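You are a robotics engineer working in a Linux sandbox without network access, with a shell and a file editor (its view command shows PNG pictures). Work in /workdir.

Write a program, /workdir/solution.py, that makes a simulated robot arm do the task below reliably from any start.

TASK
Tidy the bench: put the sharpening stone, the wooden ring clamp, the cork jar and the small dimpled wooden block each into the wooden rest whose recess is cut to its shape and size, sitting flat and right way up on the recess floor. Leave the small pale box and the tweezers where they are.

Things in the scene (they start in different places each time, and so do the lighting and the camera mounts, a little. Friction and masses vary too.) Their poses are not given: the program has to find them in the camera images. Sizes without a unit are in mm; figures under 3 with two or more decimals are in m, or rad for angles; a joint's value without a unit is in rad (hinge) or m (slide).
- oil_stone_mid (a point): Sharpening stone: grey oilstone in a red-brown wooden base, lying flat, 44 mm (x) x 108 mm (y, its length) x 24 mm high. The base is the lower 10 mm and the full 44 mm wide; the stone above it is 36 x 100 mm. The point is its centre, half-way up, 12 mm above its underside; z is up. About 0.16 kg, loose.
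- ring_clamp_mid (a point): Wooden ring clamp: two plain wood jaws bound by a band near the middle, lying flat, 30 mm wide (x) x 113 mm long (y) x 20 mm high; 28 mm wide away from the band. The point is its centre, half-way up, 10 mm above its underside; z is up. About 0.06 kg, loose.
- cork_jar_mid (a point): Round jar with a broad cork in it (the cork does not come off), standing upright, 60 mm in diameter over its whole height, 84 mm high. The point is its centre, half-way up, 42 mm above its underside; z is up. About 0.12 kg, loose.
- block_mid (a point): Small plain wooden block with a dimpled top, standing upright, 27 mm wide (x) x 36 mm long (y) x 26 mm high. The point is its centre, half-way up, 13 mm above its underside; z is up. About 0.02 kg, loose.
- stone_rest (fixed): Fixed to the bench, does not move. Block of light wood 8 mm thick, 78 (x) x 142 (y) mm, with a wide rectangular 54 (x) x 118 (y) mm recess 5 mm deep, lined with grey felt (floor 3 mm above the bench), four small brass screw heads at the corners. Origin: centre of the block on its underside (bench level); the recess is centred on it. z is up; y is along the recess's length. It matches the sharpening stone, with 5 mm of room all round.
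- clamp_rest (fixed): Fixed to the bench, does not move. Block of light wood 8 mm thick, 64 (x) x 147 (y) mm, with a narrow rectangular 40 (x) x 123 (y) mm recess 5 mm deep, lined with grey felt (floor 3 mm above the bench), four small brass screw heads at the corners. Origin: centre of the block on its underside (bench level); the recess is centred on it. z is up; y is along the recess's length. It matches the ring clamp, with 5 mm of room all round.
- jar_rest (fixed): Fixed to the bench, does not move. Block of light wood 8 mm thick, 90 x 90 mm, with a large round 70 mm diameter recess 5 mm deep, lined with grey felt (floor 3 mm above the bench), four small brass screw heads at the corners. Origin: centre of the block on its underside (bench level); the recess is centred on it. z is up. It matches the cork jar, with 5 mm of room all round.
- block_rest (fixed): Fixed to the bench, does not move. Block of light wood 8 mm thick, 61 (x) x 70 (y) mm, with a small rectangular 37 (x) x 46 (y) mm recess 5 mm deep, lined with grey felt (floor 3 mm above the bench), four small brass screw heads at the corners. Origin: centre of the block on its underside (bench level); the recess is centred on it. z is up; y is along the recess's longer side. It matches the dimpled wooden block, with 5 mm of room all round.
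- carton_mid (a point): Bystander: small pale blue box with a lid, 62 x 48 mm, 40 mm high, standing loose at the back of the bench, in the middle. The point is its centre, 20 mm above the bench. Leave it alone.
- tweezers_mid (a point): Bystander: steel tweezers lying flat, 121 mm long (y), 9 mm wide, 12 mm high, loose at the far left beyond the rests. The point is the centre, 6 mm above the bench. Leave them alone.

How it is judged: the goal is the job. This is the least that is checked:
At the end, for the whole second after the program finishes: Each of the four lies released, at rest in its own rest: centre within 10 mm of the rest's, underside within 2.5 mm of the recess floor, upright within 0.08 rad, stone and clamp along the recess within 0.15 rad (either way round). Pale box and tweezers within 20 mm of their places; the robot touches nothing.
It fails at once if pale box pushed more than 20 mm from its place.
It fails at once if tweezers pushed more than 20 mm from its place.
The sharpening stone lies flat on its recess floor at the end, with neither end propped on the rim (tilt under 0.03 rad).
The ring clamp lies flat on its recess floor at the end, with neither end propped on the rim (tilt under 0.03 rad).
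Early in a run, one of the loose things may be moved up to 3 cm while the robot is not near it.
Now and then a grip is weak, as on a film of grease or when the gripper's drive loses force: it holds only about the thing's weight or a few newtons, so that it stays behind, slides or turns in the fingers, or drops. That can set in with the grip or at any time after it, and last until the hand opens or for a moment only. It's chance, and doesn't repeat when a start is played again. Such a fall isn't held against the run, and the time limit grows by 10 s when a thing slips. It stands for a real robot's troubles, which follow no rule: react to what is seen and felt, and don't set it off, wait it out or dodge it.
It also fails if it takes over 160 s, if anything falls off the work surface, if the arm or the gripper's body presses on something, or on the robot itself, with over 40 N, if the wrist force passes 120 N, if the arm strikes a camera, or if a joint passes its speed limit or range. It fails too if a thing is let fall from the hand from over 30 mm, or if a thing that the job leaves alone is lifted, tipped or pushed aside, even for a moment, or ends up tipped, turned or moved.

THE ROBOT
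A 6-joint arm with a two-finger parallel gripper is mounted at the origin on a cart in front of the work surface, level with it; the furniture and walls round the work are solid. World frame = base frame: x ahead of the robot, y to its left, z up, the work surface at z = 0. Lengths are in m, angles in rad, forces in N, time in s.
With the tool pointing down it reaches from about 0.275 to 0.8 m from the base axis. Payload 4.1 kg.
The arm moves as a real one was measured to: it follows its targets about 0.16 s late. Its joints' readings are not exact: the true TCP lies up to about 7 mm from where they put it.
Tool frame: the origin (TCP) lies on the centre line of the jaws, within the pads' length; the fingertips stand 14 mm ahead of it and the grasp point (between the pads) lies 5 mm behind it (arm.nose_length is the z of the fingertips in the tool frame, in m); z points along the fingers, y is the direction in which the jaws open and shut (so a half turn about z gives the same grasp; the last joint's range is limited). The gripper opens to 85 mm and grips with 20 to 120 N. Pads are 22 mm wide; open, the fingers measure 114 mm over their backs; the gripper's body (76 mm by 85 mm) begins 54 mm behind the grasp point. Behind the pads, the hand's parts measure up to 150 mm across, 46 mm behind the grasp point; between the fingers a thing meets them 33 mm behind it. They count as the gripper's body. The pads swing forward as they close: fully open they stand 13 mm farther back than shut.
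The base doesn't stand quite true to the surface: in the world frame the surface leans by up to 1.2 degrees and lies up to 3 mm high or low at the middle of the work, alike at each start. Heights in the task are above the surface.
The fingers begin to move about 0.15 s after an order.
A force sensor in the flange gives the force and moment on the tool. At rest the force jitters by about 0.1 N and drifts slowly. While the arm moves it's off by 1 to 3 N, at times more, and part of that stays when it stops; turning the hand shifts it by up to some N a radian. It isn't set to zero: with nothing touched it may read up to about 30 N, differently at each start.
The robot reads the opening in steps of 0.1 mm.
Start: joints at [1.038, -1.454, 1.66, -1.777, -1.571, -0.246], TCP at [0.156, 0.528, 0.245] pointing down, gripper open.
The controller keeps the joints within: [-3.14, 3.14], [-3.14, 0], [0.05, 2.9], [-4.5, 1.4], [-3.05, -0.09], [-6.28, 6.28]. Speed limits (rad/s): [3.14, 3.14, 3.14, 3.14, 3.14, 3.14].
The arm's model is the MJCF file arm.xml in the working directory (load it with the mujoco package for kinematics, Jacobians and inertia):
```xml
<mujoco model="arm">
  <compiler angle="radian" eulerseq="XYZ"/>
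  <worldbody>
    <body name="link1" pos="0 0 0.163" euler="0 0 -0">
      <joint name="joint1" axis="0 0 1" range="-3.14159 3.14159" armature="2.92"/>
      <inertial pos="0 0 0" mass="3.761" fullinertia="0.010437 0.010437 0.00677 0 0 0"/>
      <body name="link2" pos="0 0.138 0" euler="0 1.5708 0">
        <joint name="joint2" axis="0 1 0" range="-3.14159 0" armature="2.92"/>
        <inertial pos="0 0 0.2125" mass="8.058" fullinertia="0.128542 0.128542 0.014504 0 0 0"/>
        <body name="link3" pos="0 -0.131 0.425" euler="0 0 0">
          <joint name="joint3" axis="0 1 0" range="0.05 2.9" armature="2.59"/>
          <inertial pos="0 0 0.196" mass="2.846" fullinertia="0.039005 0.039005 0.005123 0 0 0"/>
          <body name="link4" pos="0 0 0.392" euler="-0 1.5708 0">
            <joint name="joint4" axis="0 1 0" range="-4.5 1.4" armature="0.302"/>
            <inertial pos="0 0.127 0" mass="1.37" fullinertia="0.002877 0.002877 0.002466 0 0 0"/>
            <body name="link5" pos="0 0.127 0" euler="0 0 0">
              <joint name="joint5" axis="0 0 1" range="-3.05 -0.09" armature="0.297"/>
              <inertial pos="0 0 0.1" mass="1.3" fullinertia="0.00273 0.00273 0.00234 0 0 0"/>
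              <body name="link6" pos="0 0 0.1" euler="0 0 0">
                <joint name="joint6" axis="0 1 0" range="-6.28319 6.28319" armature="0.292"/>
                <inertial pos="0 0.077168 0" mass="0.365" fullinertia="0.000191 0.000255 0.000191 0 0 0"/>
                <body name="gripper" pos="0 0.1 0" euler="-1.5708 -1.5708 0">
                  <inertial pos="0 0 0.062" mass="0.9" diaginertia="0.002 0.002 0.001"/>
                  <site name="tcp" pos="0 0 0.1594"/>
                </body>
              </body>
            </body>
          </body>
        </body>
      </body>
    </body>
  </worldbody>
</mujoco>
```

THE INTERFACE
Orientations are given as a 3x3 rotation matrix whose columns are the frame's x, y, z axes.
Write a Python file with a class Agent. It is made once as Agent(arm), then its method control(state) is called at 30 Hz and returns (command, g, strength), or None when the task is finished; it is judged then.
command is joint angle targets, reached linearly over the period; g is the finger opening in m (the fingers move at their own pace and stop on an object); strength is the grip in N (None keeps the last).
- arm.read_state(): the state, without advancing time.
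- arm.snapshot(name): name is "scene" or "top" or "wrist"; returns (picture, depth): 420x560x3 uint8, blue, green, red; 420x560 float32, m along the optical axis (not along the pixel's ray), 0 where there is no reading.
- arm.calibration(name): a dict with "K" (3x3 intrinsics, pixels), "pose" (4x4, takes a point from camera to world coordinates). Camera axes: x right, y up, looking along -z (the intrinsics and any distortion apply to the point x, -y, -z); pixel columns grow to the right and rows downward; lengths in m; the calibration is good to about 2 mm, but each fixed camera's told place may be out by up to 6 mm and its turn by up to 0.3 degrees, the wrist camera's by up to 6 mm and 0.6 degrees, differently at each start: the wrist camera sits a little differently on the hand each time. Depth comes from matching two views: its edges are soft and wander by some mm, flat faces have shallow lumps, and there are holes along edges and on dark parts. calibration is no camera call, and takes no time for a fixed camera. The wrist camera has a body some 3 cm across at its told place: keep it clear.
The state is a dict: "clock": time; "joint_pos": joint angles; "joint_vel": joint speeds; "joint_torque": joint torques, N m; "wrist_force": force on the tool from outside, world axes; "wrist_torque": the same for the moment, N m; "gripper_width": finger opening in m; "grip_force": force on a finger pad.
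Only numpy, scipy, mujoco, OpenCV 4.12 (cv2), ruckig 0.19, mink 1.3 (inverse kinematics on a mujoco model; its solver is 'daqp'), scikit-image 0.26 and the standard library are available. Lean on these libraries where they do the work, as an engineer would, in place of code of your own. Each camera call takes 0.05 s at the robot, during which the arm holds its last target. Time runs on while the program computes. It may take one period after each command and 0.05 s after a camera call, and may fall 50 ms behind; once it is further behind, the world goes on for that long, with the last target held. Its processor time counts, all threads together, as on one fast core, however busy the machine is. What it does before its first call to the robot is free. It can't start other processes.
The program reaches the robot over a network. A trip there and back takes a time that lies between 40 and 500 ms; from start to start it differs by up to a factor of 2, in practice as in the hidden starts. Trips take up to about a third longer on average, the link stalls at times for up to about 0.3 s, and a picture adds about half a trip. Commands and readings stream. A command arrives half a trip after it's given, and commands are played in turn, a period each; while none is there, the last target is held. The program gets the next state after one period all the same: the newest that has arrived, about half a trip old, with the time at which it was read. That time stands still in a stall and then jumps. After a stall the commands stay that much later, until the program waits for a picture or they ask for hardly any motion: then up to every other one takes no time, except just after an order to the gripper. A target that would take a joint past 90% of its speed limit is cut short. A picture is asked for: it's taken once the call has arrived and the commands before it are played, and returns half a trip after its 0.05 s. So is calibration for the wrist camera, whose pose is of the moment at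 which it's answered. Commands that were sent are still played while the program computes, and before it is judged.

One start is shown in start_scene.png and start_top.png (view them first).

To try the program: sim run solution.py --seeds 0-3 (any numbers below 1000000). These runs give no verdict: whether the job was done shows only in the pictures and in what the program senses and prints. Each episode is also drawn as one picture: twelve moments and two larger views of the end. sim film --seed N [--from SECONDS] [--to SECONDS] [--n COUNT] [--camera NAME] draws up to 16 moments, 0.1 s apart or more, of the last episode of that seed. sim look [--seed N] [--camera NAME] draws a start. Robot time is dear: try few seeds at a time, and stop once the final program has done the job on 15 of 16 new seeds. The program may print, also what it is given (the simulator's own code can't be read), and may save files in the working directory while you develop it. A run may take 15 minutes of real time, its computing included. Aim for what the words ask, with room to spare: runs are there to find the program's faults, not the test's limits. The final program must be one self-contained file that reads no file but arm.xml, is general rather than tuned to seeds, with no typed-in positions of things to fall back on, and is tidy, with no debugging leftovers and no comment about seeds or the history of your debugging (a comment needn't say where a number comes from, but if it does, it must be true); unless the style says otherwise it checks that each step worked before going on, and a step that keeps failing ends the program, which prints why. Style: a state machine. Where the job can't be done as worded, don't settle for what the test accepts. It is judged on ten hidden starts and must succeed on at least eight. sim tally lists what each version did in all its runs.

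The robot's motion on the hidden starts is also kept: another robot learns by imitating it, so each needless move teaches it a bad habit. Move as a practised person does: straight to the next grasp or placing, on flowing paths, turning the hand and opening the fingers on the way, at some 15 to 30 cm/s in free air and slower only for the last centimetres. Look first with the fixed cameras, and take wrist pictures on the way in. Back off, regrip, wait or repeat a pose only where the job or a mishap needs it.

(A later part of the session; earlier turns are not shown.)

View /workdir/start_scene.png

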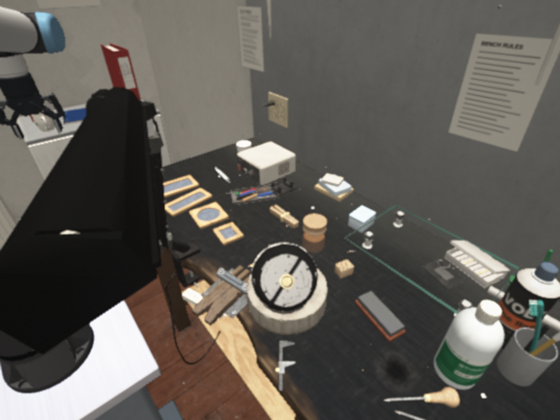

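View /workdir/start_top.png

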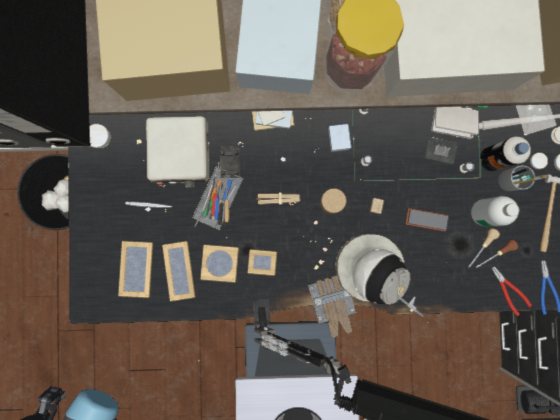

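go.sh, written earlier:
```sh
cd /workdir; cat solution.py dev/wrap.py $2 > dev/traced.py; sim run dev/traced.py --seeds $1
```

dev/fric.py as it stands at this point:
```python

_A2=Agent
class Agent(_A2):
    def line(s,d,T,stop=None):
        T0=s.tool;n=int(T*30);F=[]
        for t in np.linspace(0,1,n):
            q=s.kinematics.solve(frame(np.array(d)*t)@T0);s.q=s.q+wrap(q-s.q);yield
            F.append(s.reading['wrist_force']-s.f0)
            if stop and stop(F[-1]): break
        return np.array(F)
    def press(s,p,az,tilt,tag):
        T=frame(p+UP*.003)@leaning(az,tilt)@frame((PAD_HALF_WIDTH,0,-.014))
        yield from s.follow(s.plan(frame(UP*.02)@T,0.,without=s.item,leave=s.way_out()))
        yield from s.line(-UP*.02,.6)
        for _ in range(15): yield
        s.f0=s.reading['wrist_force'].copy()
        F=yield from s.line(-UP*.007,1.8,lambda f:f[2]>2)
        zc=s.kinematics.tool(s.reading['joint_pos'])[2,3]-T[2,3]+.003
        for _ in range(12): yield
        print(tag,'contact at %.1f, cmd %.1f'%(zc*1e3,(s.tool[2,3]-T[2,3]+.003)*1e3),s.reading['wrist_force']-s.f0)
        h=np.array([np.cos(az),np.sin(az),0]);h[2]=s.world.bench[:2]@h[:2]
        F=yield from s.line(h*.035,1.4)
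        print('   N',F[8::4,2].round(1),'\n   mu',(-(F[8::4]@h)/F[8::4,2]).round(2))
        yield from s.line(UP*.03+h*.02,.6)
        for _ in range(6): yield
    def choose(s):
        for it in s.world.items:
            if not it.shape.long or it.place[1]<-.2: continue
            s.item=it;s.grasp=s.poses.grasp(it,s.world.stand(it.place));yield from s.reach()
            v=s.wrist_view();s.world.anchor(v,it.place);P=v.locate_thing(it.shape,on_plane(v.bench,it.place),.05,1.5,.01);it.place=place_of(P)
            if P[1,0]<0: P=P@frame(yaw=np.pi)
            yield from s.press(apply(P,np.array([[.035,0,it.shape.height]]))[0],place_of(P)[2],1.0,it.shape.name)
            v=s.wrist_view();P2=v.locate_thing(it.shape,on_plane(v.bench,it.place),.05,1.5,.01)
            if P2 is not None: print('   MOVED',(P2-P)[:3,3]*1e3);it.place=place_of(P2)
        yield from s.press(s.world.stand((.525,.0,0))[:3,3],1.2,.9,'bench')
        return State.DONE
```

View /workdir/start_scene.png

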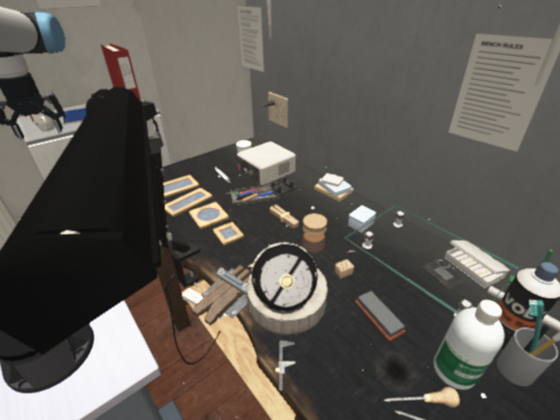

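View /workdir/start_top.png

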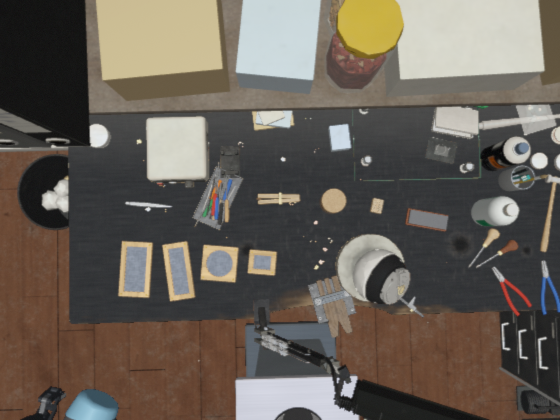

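```bash
cd /workdir && sed -n 335,408p solution.py; echo ......; sed -n 986,1048p solution.py
```

```bash
cd /workdir && sed -i 's/^    def press(s,p,az,tilt,tag):/&\n        s.f0=s.reading["wrist_force"].copy()/' dev/fric.py && export OMP_NUM_THREADS=1 OPENBLAS_NUM_THREADS=1 && bash dev/go.sh 2-3 dev/fric.py | grep -v -- '->'
```

```text

    def match_thing(self, shape, pose, reach, turn, cell, slack, by_colour=True):
        """Find a thing whose top is within slack of where it would be at a frame."""
        face = pose @ frame(UP * shape.face_height)
        above = self.within(face)[..., 2]
        likeness = ramp(abs(above), slack + 2 * self.noise, slack)
        if by_colour:
            likeness *= self.wood if shape.wooden else self.grey
        evidence = (likeness - 0.5) * (self.known & (above < slack + 0.015))

        def template(x, y):
            distance = shape.off_face(x, y)
            inside = ramp(distance, cell / 2, -cell / 2)
            return inside, (1 - inside) * (distance < 0.007 + cell)

        face, score = self.match(evidence, face, template, shape.face, reach,
                                 0.0 if shape.round else turn, cell)
        return face @ frame(-UP * shape.face_height), score

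    def match_rest(self, shape, pose, reach, turn, cell):
        rim = pose @ frame(UP * REST_HEIGHT)
        above = self.within(rim)[..., 2]
        evidence = (self.wood * (above > -0.03) - 0.5) * (
            self.known & (above < 0.003 + 3 * self.noise))

        def template(x, y):
            outer = outside(x, y, shape.rest_size)
            inner = outside(x, y, shape.recess, shape.round)
            wood = (outer < 0) & (inner > 0)
            return wood, ~wood & (outer < 0.007) & (inner > -0.010)

        rim, score = self.match(evidence, rim, template, shape.rest_size, reach,
                                min(turn, np.pi / 4) if shape.round else turn, cell)
        return rim @ frame(-UP * REST_HEIGHT), score

    def level_thing(self, shape, pose, slack):
        """Raise and tilt a thing's frame to fit the depth of its top face."""
        face = pose @ frame(UP * shape.face_height)
        points = self.within(face)[::2, ::2][self.known[::2, ::2]]
        points = points[abs(points[:, 2]) < slack]
        plane = fit_plane(points[shape.off_face(points[:, 0], points[:, 1]) < -0.002],
                          (slack, slack / 2, 0.003, 0.0015, 0.001))
        return pose if plane is None else face @ on_plane(plane) @ frame(-UP * shape.face_height)

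    def locate_thing(self, shape, guess, reach, turn, slack):
        """A thing's frame, measured closely, or None."""
        pose, score = self.match_thing(shape, guess, reach, turn, 0.003, slack)
        if score < 0.25:
            return None
        pose = self.level_thing(shape, pose, slack)
        pose, _ = max((self.match_thing(shape, pose @ frame(yaw=flip), 0.012, 0.15, 0.0015, 0.0025,
                                        by_colour=False)
                       for flip in ((0.0, np.pi) if shape.taper else (0.0,))), key=lambda fit: fit[1])
        pose = self.level_thing(shape, pose, 0.005)
        pose, score = self.match_thing(shape, pose, 0.003, 0.004 / shape.face[0], 0.0007, 0.0025,
                                       by_colour=False)
        return pose if score > 0.35 else None

    def locate_rest(self, shape, place):
        """A rest's frame, measured closely, or None."""
        pose, score = self.match_rest(shape, on_plane(self.bench, place), 0.024, 0.0, 0.002)
        if score < 0.15:
            return None
        blue, _, red = cv2.split(self.picture)
        outer, outward = outline(shape.rest_size, False, 0.002)
        inner, inward = outline(shape.recess, shape.round, 0.002)
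        top = UP * REST_HEIGHT
        return self.snap(pose, [(outer + top, outward, REST_HEIGHT, red),
                                (inner + top, -inward, REST_HEIGHT - RECESS_FLOOR, red - blue)])

    def spot(self, matcher, place=None, reach=None, doubt=0.2):
        """Where a thing or rest is, near a place or anywhere in reach: ((x, y, yaw), score)."""
        if place is None:
            place, reach = (0.55, 0.0, 0.0), np.array([0.25, 0.55])
......
                                    widths[best])
            if (self.world.clearances(path, fine_widths, without, load)[0] >= floor).all():
                return Path(path, self.kinematics.tool(path)[:, :3, 3], fine_widths)
        return None

    def bend(self, knots, frames, pull, wanted, widths, without, load):
        """Move a joint spline's inner knots to get the wanted gaps, keeping near the sketch."""
        groups = np.r_[0:6, 14, 21:wanted.shape[1]:8]
        needed = np.minimum(wanted, 0.002)
        inner = self.basis[:, 1:-1]
        bending = 1.5 * np.kron(np.diff(np.eye(self.KNOTS), 3, axis=0), np.eye(6))

        def errors(q):
            tools = self.kinematics.tool(q)
            gaps = self.world.clearances(q, widths, without, load)[0]
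            lack = 50 * np.maximum(wanted - gaps, 0) + 400 * np.maximum(needed - gaps, 0)
            turned = (tools - frames)[..., :3, 1:3].reshape(*q.shape[:-1], 6)
            return np.concatenate([(tools - frames)[..., :3, 3] * pull[:, None], turned * 0.8,
                                   np.sqrt(np.add.reduceat(lack ** 2, groups, axis=-1))], -1)

        def spline(free):
            return np.vstack([knots[0], free.reshape(-1, 6), knots[-1]])

        def residuals(free):
            return np.r_[errors(self.basis @ spline(free)).ravel(), bending @ spline(free).ravel()]

        def jacobian(free):
            nudged = errors(self.basis @ spline(free) + 1e-3 * np.eye(7, 6)[:, None])
            slopes = np.einsum("jse,sk->sekj", (nudged[:6] - nudged[6]) / 1e-3, inner)
            return np.vstack([slopes.reshape(-1, free.size), bending[:, 6:-6]])

        return spline(least_squares(residuals, knots[1:-1].ravel(), jacobian, x_scale=0.3,
                                    ftol=0.01, max_nfev=30).x)


def schedule(path, speed, gentle_start, gentle_end):
    """The times at which a path's points are passed when it is run without easing in and out."""
    travelled = distances_along(path.points)
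    steps, middle = np.diff(travelled), (travelled[1:] + travelled[:-1]) / 2
    limit = np.full(len(steps), speed)
    if gentle_start:
        limit = np.minimum(limit, 0.07 + 5 * middle)
    if gentle_end:
        limit = np.minimum(limit, 0.035 + 5 * (travelled[-1] - middle))
    curving = np.linalg.norm(np.gradient(np.diff(path.points, axis=0), axis=0), axis=1)
    durations = np.max([steps / limit, np.sqrt(curving / 1.0),
                        (abs(np.diff(path.joints, axis=0)) / JOINT_SPEEDS).max(1),
                        abs(np.diff(path.openings)) / 0.15], axis=0)
    return np.r_[0.0, (ndimage.gaussian_filter1d(durations, 4, mode="nearest") + 1e-5).cumsum()]


# ---------------------------------------------------------------------------- the state machine

class State(Enum):
    SURVEY = auto()     # find everything with the top camera
    CHOOSE = auto()     # pick the next thing and a grasp for it
    REACH = auto()      # travel to just before the grasp
    AIM = auto()        # measure the thing with the wrist camera
    TAKE = auto()       # come in and shut the fingers
    CARRY = auto()      # take the thing to just above its rest
    FETCH = auto()      # take the thing to where it can be gripped better
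    ALIGN = auto()      # measure the thing in the hand, and its rest
    LOWER = auto()      # seat it
```

```text
seed 2: stopped at 7.00 s: the arm or the gripper's body pressed on something with over 40 N (gripper body on cork_jar_c0) (7.0 s, 0.32 s of it while the program computed)
  peaks (forces smoothed over 0.04 s; joint_speed as a share of its limit): {'wrist_N': 41.64, 'joint_speed': 0.3}
  printed:
    data/r19915209
          choose ring  d [ 7.  -6.   0.3] yaw -0.037 tilt 0.009 [ 0.6395 -0.094  -1.2965]
seed 3: ran (28.01 s, 0.63 s of it while the program computed)
  peaks (forces smoothed over 0.04 s; joint_speed as a share of its limit): {'wrist_N': 23.87, 'joint_speed': 0.35}
  printed:
    data/r19915083
          choose sharp d [-0.8 -0.8 -0. ] yaw -0.058 tilt 0.003 [ 0.6158 -0.1037 -1.2498]
    sharpening stone contact at -0.8, cmd -2.4 [-2.9894  2.6213 10.219 ]
       N [ 9.1  8.1  8.7  8.5  9.2  8.9  8.8 10.   8.8] 
       mu [0.11 0.45 0.39 0.42 0.4  0.45 0.42 0.38 0.33]
          choose sharp d [-35.2   0.6   0.1] yaw -0.000 tilt 0.005 [ 0.6052 -0.0701 -1.2497]
       MOVED [-10.5689  33.6062   1.103 ]
          choose ring  d [ 5.2 -0.8  0.4] yaw 3.086 tilt 0.009 [ 0.6332  0.0272 -1.5265]
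    ring clamp contact at -1.8, cmd -3.2 [-2.4837  1.2468  9.1141]
       N [8.8 7.7 7.7 7.3 7.8 8.4 7.5 7.8 8. ] 
       mu [0.15 0.15 0.2  0.36 0.46 0.27 0.32 0.24 0.21]
          choose ring  d [-20.7   0.7   0.5] yaw 0.037 tilt 0.003 [ 0.633   0.0479 -1.4889]
       MOVED [-0.2735 20.7399  1.3079]
    bench contact at -1.2, cmd -2.7 [-7.8115  4.1192 19.1919]
       N [19.  15.7 13.9 13.7 13.7 13.8 14.3 13.7 14.5] 
       mu [0.18 1.03 1.04 0.99 1.04 1.06 1.05 1.07 1.12]
seed 2 drawn, picture: /workdir/pics/film_22_2.png
seed 3 drawn, picture: /workdir/pics/film_22_3.png
2 run
```

```bash
cd /workdir && sim film --seed 3 --from 13 --to 21 --n 12 --camera scene | tail -2; python dev/show.py data/r19915083 | tail -5; cat dev/lg.py
```

```text
picture: /workdir/pics/part_6_3.png
import pickle,sys,glob; sys.path.insert(0,'.')
from solution import *
np.set_printoptions(suppress=True,precision=1,linewidth=200)
L=pickle.load(open(sys.argv[1]+'/log.pkl','rb'));K=Kinematics();a,b=map(float,sys.argv[2:4]);f0=None
for tag,st,r in L:
    if a<=st['clock']<=b and r:
        if f0 is None: f0=st['wrist_force']
        print('%.3f %-7s'%(st['clock'],tag),K.tool(r[0])[:3,3]*1e3,K.tool(st['joint_pos'])[:3,3]*1e3,'g %.1f w %.1f f %.0f'%(r[1]*1e3,st['gripper_width']*1e3,st['grip_force']),st['wrist_force']-f0)
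```

View /workdir/pics/part_6_3.png

View /workdir/data/a.png

```bash
cd /workdir && python dev/lg.py data/r19915083 14 20 | awk 'NR%3==0'
```

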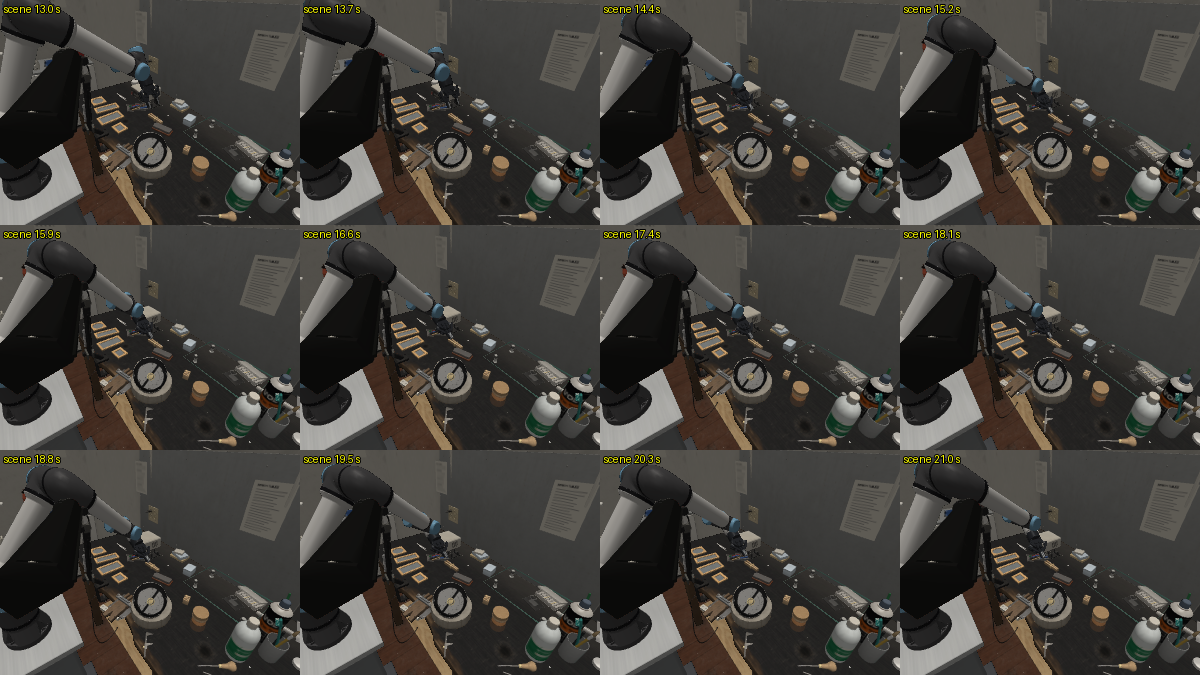

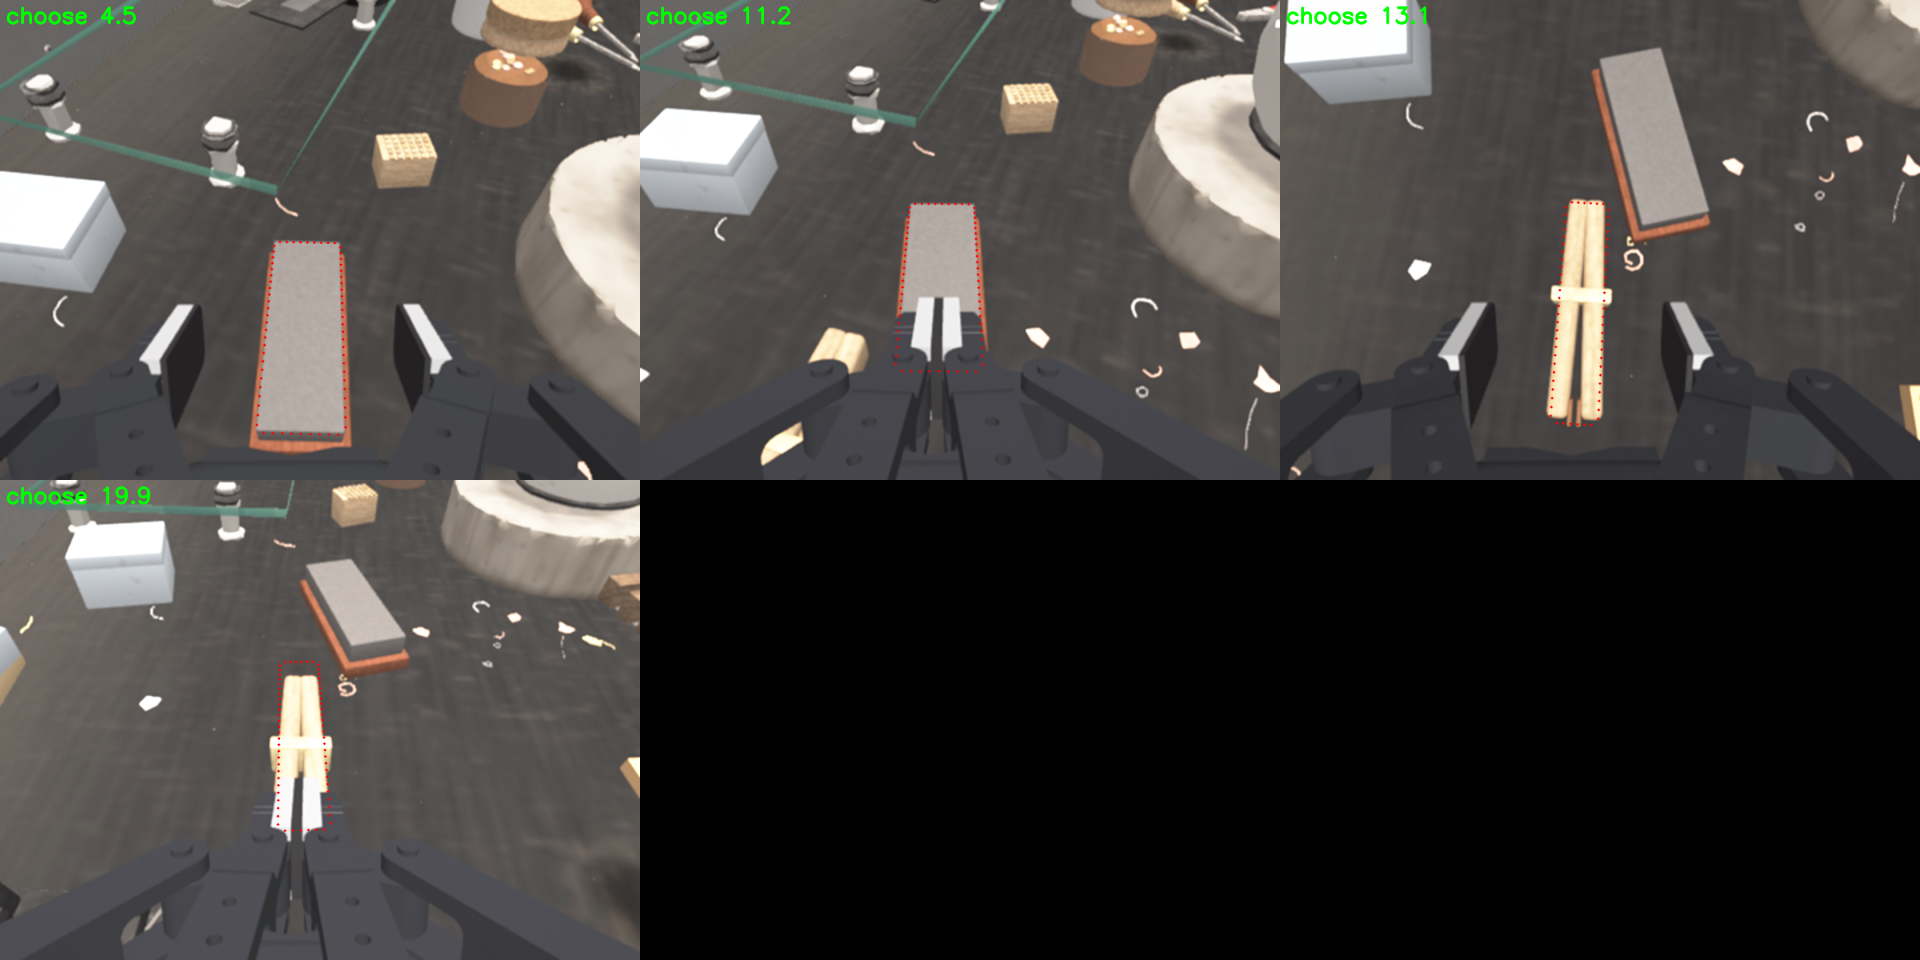

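```text
14.050 press   [631.2  66.8  61.8] [630.8  52.5  83.7] g 0.0 w 21.8 f 0 [-1.1 -0.1  0.5]
14.158 press   [631.2  67.9  60.2] [630.7  55.   79. ] g 0.0 w 5.6 f 0 [-0.6 -0.   1.2]
14.258 press+  [631.2  67.9  60.1] [630.3  59.3  71.7] g 0.0 w 0.0 f 0 [-0.2  0.1 -1.6]
14.358 press+  [631.2  67.9  56.5] [630.4  63.9  64.8] g 0.0 w 0.0 f 0 [ 0.5  0.4 -1.2]
14.458 press+  [631.2  67.9  53. ] [630.7  66.7  61.2] g 0.0 w 0.0 f 0 [ 0.3  0.8 -0.9]
14.550 press+  [631.2  67.9  49.5] [631.   67.6  60.1] g 0.0 w 0.0 f 0 [-0.5  0.3 -0.4]
14.650 press+  [631.2  67.9  45.9] [631.2  67.9  58.2] g 0.0 w 0.0 f 0 [-0.5 -0.3 -0.4]
14.758 press+  [631.2  67.9  42.4] [631.2  67.9  54.9] g 0.0 w 0.0 f 0 [-0.4  0.5 -0.4]
14.858 press+  [631.2  67.9  40.1] [631.2  67.9  51.4] g 0.0 w 0.0 f 0 [ 0.5 -0.8 -0. ]
14.958 press+  [631.2  67.9  40.1] [631.2  67.9  48. ] g 0.0 w 0.0 f 0 [ 0.2  0.6 -0.5]
15.058 press+  [631.2  67.9  40.1] [631.2  67.9  44.4] g 0.0 w 0.0 f 0 [-0.4 -0.8 -0.1]
15.158 press+  [631.2  67.9  40.1] [631.2  67.9  41.5] g 0.0 w 0.0 f 0 [ 0.7 -0.3  0.3]
15.250 press+  [631.2  67.9  40.1] [631.2  67.9  40.5] g 0.0 w 0.0 f 0 [0.4 0.  0.4]
15.358 press+  [631.2  67.9  40.1] [631.2  67.9  40.2] g 0.0 w 0.0 f 0 [ 0.4 -0.2  0.4]
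15.467 press+  [631.2  67.9  39.7] [631.2  67.9  40.1] g 0.0 w 0.0 f 0 [0.6 0.1 0.2]
15.558 press+  [631.2  67.9  39.3] [631.2  67.9  40.1] g 0.0 w 0.0 f 0 [ 0.8 -0.2  0.3]
15.658 press+  [631.2  67.9  38.9] [631.2  67.9  40. ] g 0.0 w 0.0 f 0 [ 0.7 -0.6  0.4]
15.750 press+  [631.2  67.9  38.5] [631.2  67.9  39.8] g 0.0 w 0.0 f 0 [ 1.1 -0.3  0.2]
15.858 press+  [631.2  67.9  38.1] [631.2  67.9  39.5] g 0.0 w 0.0 f 0 [ 0.7 -0.2 -0.1]
15.942 press+  [631.2  67.9  37.7] [631.2  67.9  39.2] g 0.0 w 0.0 f 0 [ 1.  -0.5  0.2]
16.067 press+  [631.2  67.9  37.3] [631.2  67.9  38.7] g 0.0 w 0.0 f 0 [ 0.5 -0.4 -0.2]
16.150 press+  [631.2  67.9  36.9] [631.2  67.9  38.3] g 0.0 w 0.0 f 0 [ 0.8 -0.5  0.1]
16.233 press+  [631.2  67.9  36.5] [631.2  67.9  38. ] g 0.0 w 0.0 f 0 [ 1.  -0.7  0.7]
16.342 press+  [631.2  67.9  36.1] [631.2  67.9  37.6] g 0.0 w 0.0 f 0 [ 0.5 -0.5  0.1]
16.458 press+  [631.2  67.9  35.7] [631.2  67.9  37.1] g 0.0 w 0.0 f 0 [ 0.3 -0.5  0.4]
16.558 press+  [631.2  67.9  35.3] [631.2  67.9  36.7] g 0.0 w 0.0 f 0 [-0.1 -0.4  0.1]
16.658 press+  [631.2  67.9  34.9] [631.2  67.9  36.3] g 0.0 w 0.0 f 0 [-0.1 -0.3  0.1]
16.742 press+  [631.2  67.9  34.5] [631.2  67.9  36. ] g 0.0 w 0.0 f 0 [ 0.  -0.5  0. ]
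16.850 press+  [631.2  67.9  34.1] [631.2  67.9  35.6] g 0.0 w 0.0 f 0 [-0.2 -0.4 -0.3]
16.967 press+  [631.2  67.9  33.9] [631.3  67.9  35.3] g 0.0 w -0.0 f 1 [-1.   0.1  2.6]
17.058 press+  [631.2  67.9  33.9] [631.4  67.9  35.1] g 0.0 w -0.0 f 2 [-1.1  0.5  4.8]
17.142 press+  [631.2  67.9  33.9] [631.5  67.9  35. ] g 0.0 w -0.0 f 3 [-1.6  1.1  6.5]
17.242 press+  [631.2  67.9  33.9] [631.6  67.9  34.9] g 0.0 w -0.0 f 4 [-1.8  0.8  8.8]
17.358 press+  [631.2  67.9  33.9] [631.6  67.9  34.9] g 0.0 w -0.0 f 5 [-2.1  1.   9.5]
17.458 press+  [631.1  70.5  33.9] [631.6  67.9  34.9] g 0.0 w -0.0 f 5 [-2.2  1.1  9.7]
17.542 press+  [631.   73.   33.9] [631.6  67.9  34.9] g 0.0 w -0.0 f 5 [-2.1  1.1  9.8]
17.658 press+  [630.9  75.6  33.9] [631.6  68.   34.9] g 0.0 w -0.0 f 5 [-1.7 -1.7  9.1]
17.767 press+  [630.8  78.2  33.9] [631.6  69.4  34.9] g 0.0 w -0.0 f 4 [ 0.9 -1.6  8.1]
17.867 press+  [630.6  80.7  33.9] [631.5  71.6  34.9] g 0.0 w -0.0 f 4 [ 0.2 -1.3  7.7]
17.958 press+  [630.5  83.3  33.9] [631.4  73.9  34.9] g 0.0 w -0.0 f 4 [ 0.4 -2.1  8.5]
18.050 press+  [630.4  85.8  33.9] [631.3  76.2  34.9] g 0.0 w -0.0 f 4 [ 0.1 -2.9  7.7]
18.158 press+  [630.3  88.4  33.9] [631.2  79.   34.9] g 0.0 w -0.0 f 4 [ 1.1 -3.4  8.7]
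18.258 press+  [630.2  90.9  33.9] [631.1  81.5  35. ] g 0.0 w -0.0 f 4 [ 1.2 -2.7  8.3]
18.367 press+  [630.1  93.5  33.9] [631.   84.3  35. ] g 0.0 w -0.0 f 4 [ 1.1 -2.5  8.6]
18.458 press+  [630.   96.1  33.9] [630.9  86.7  35. ] g 0.0 w -0.0 f 4 [ 1.  -2.6  7.9]
18.567 press+  [629.8  98.6  34. ] [630.8  89.4  35. ] g 0.0 w -0.0 f 4 [ 1.1 -2.5  8.5]
18.642 press+  [629.7 101.2  34. ] [630.7  91.4  35. ] g 0.0 w -0.0 f 4 [ 0.9 -2.1  8.1]
18.758 press+  [629.7 102.9  34. ] [630.6  94.3  35. ] g 0.0 w -0.0 f 4 [ 0.4 -1.9  7.9]
18.867 press+  [629.5 106.4  39.3] [630.5  97.1  35.1] g 0.0 w -0.0 f 4 [ 0.3 -2.   8.8]
18.958 press+  [629.3 109.9  44.6] [630.4  99.5  35.1] g 0.0 w -0.0 f 4 [ 0.8 -2.1  8.7]
19.058 press+  [629.2 113.5  49.9] [630.2 101.8  35.3] g 0.0 w -0.0 f 3 [ 0.9 -2.2  5.1]
19.150 press+  [629.  117.   55.2] [629.6 104.4  37. ] g 0.0 w 0.0 f 0 [ 0.3 -0.3 -1.4]
19.267 press+  [628.9 120.5  60.5] [629.4 108.3  42.2] g 0.0 w 0.0 f 0 [-0.4 -0.5  0.7]
19.358 press+  [628.8 122.9  64. ] [629.3 111.5  46.9] g 0.0 w 0.0 f 0 [-0.1 -1.1 -0.1]
19.467 press+  [628.8 122.9  64. ] [629.1 115.3  52.6] g 0.0 w 0.0 f 0 [ 0.6 -0.  -1. ]
19.558 press   [628.8 122.9  64.1] [629.  118.5  57.5] g 0.0 w 0.0 f 0 [ 1.4 -0.1 -0.7]
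```

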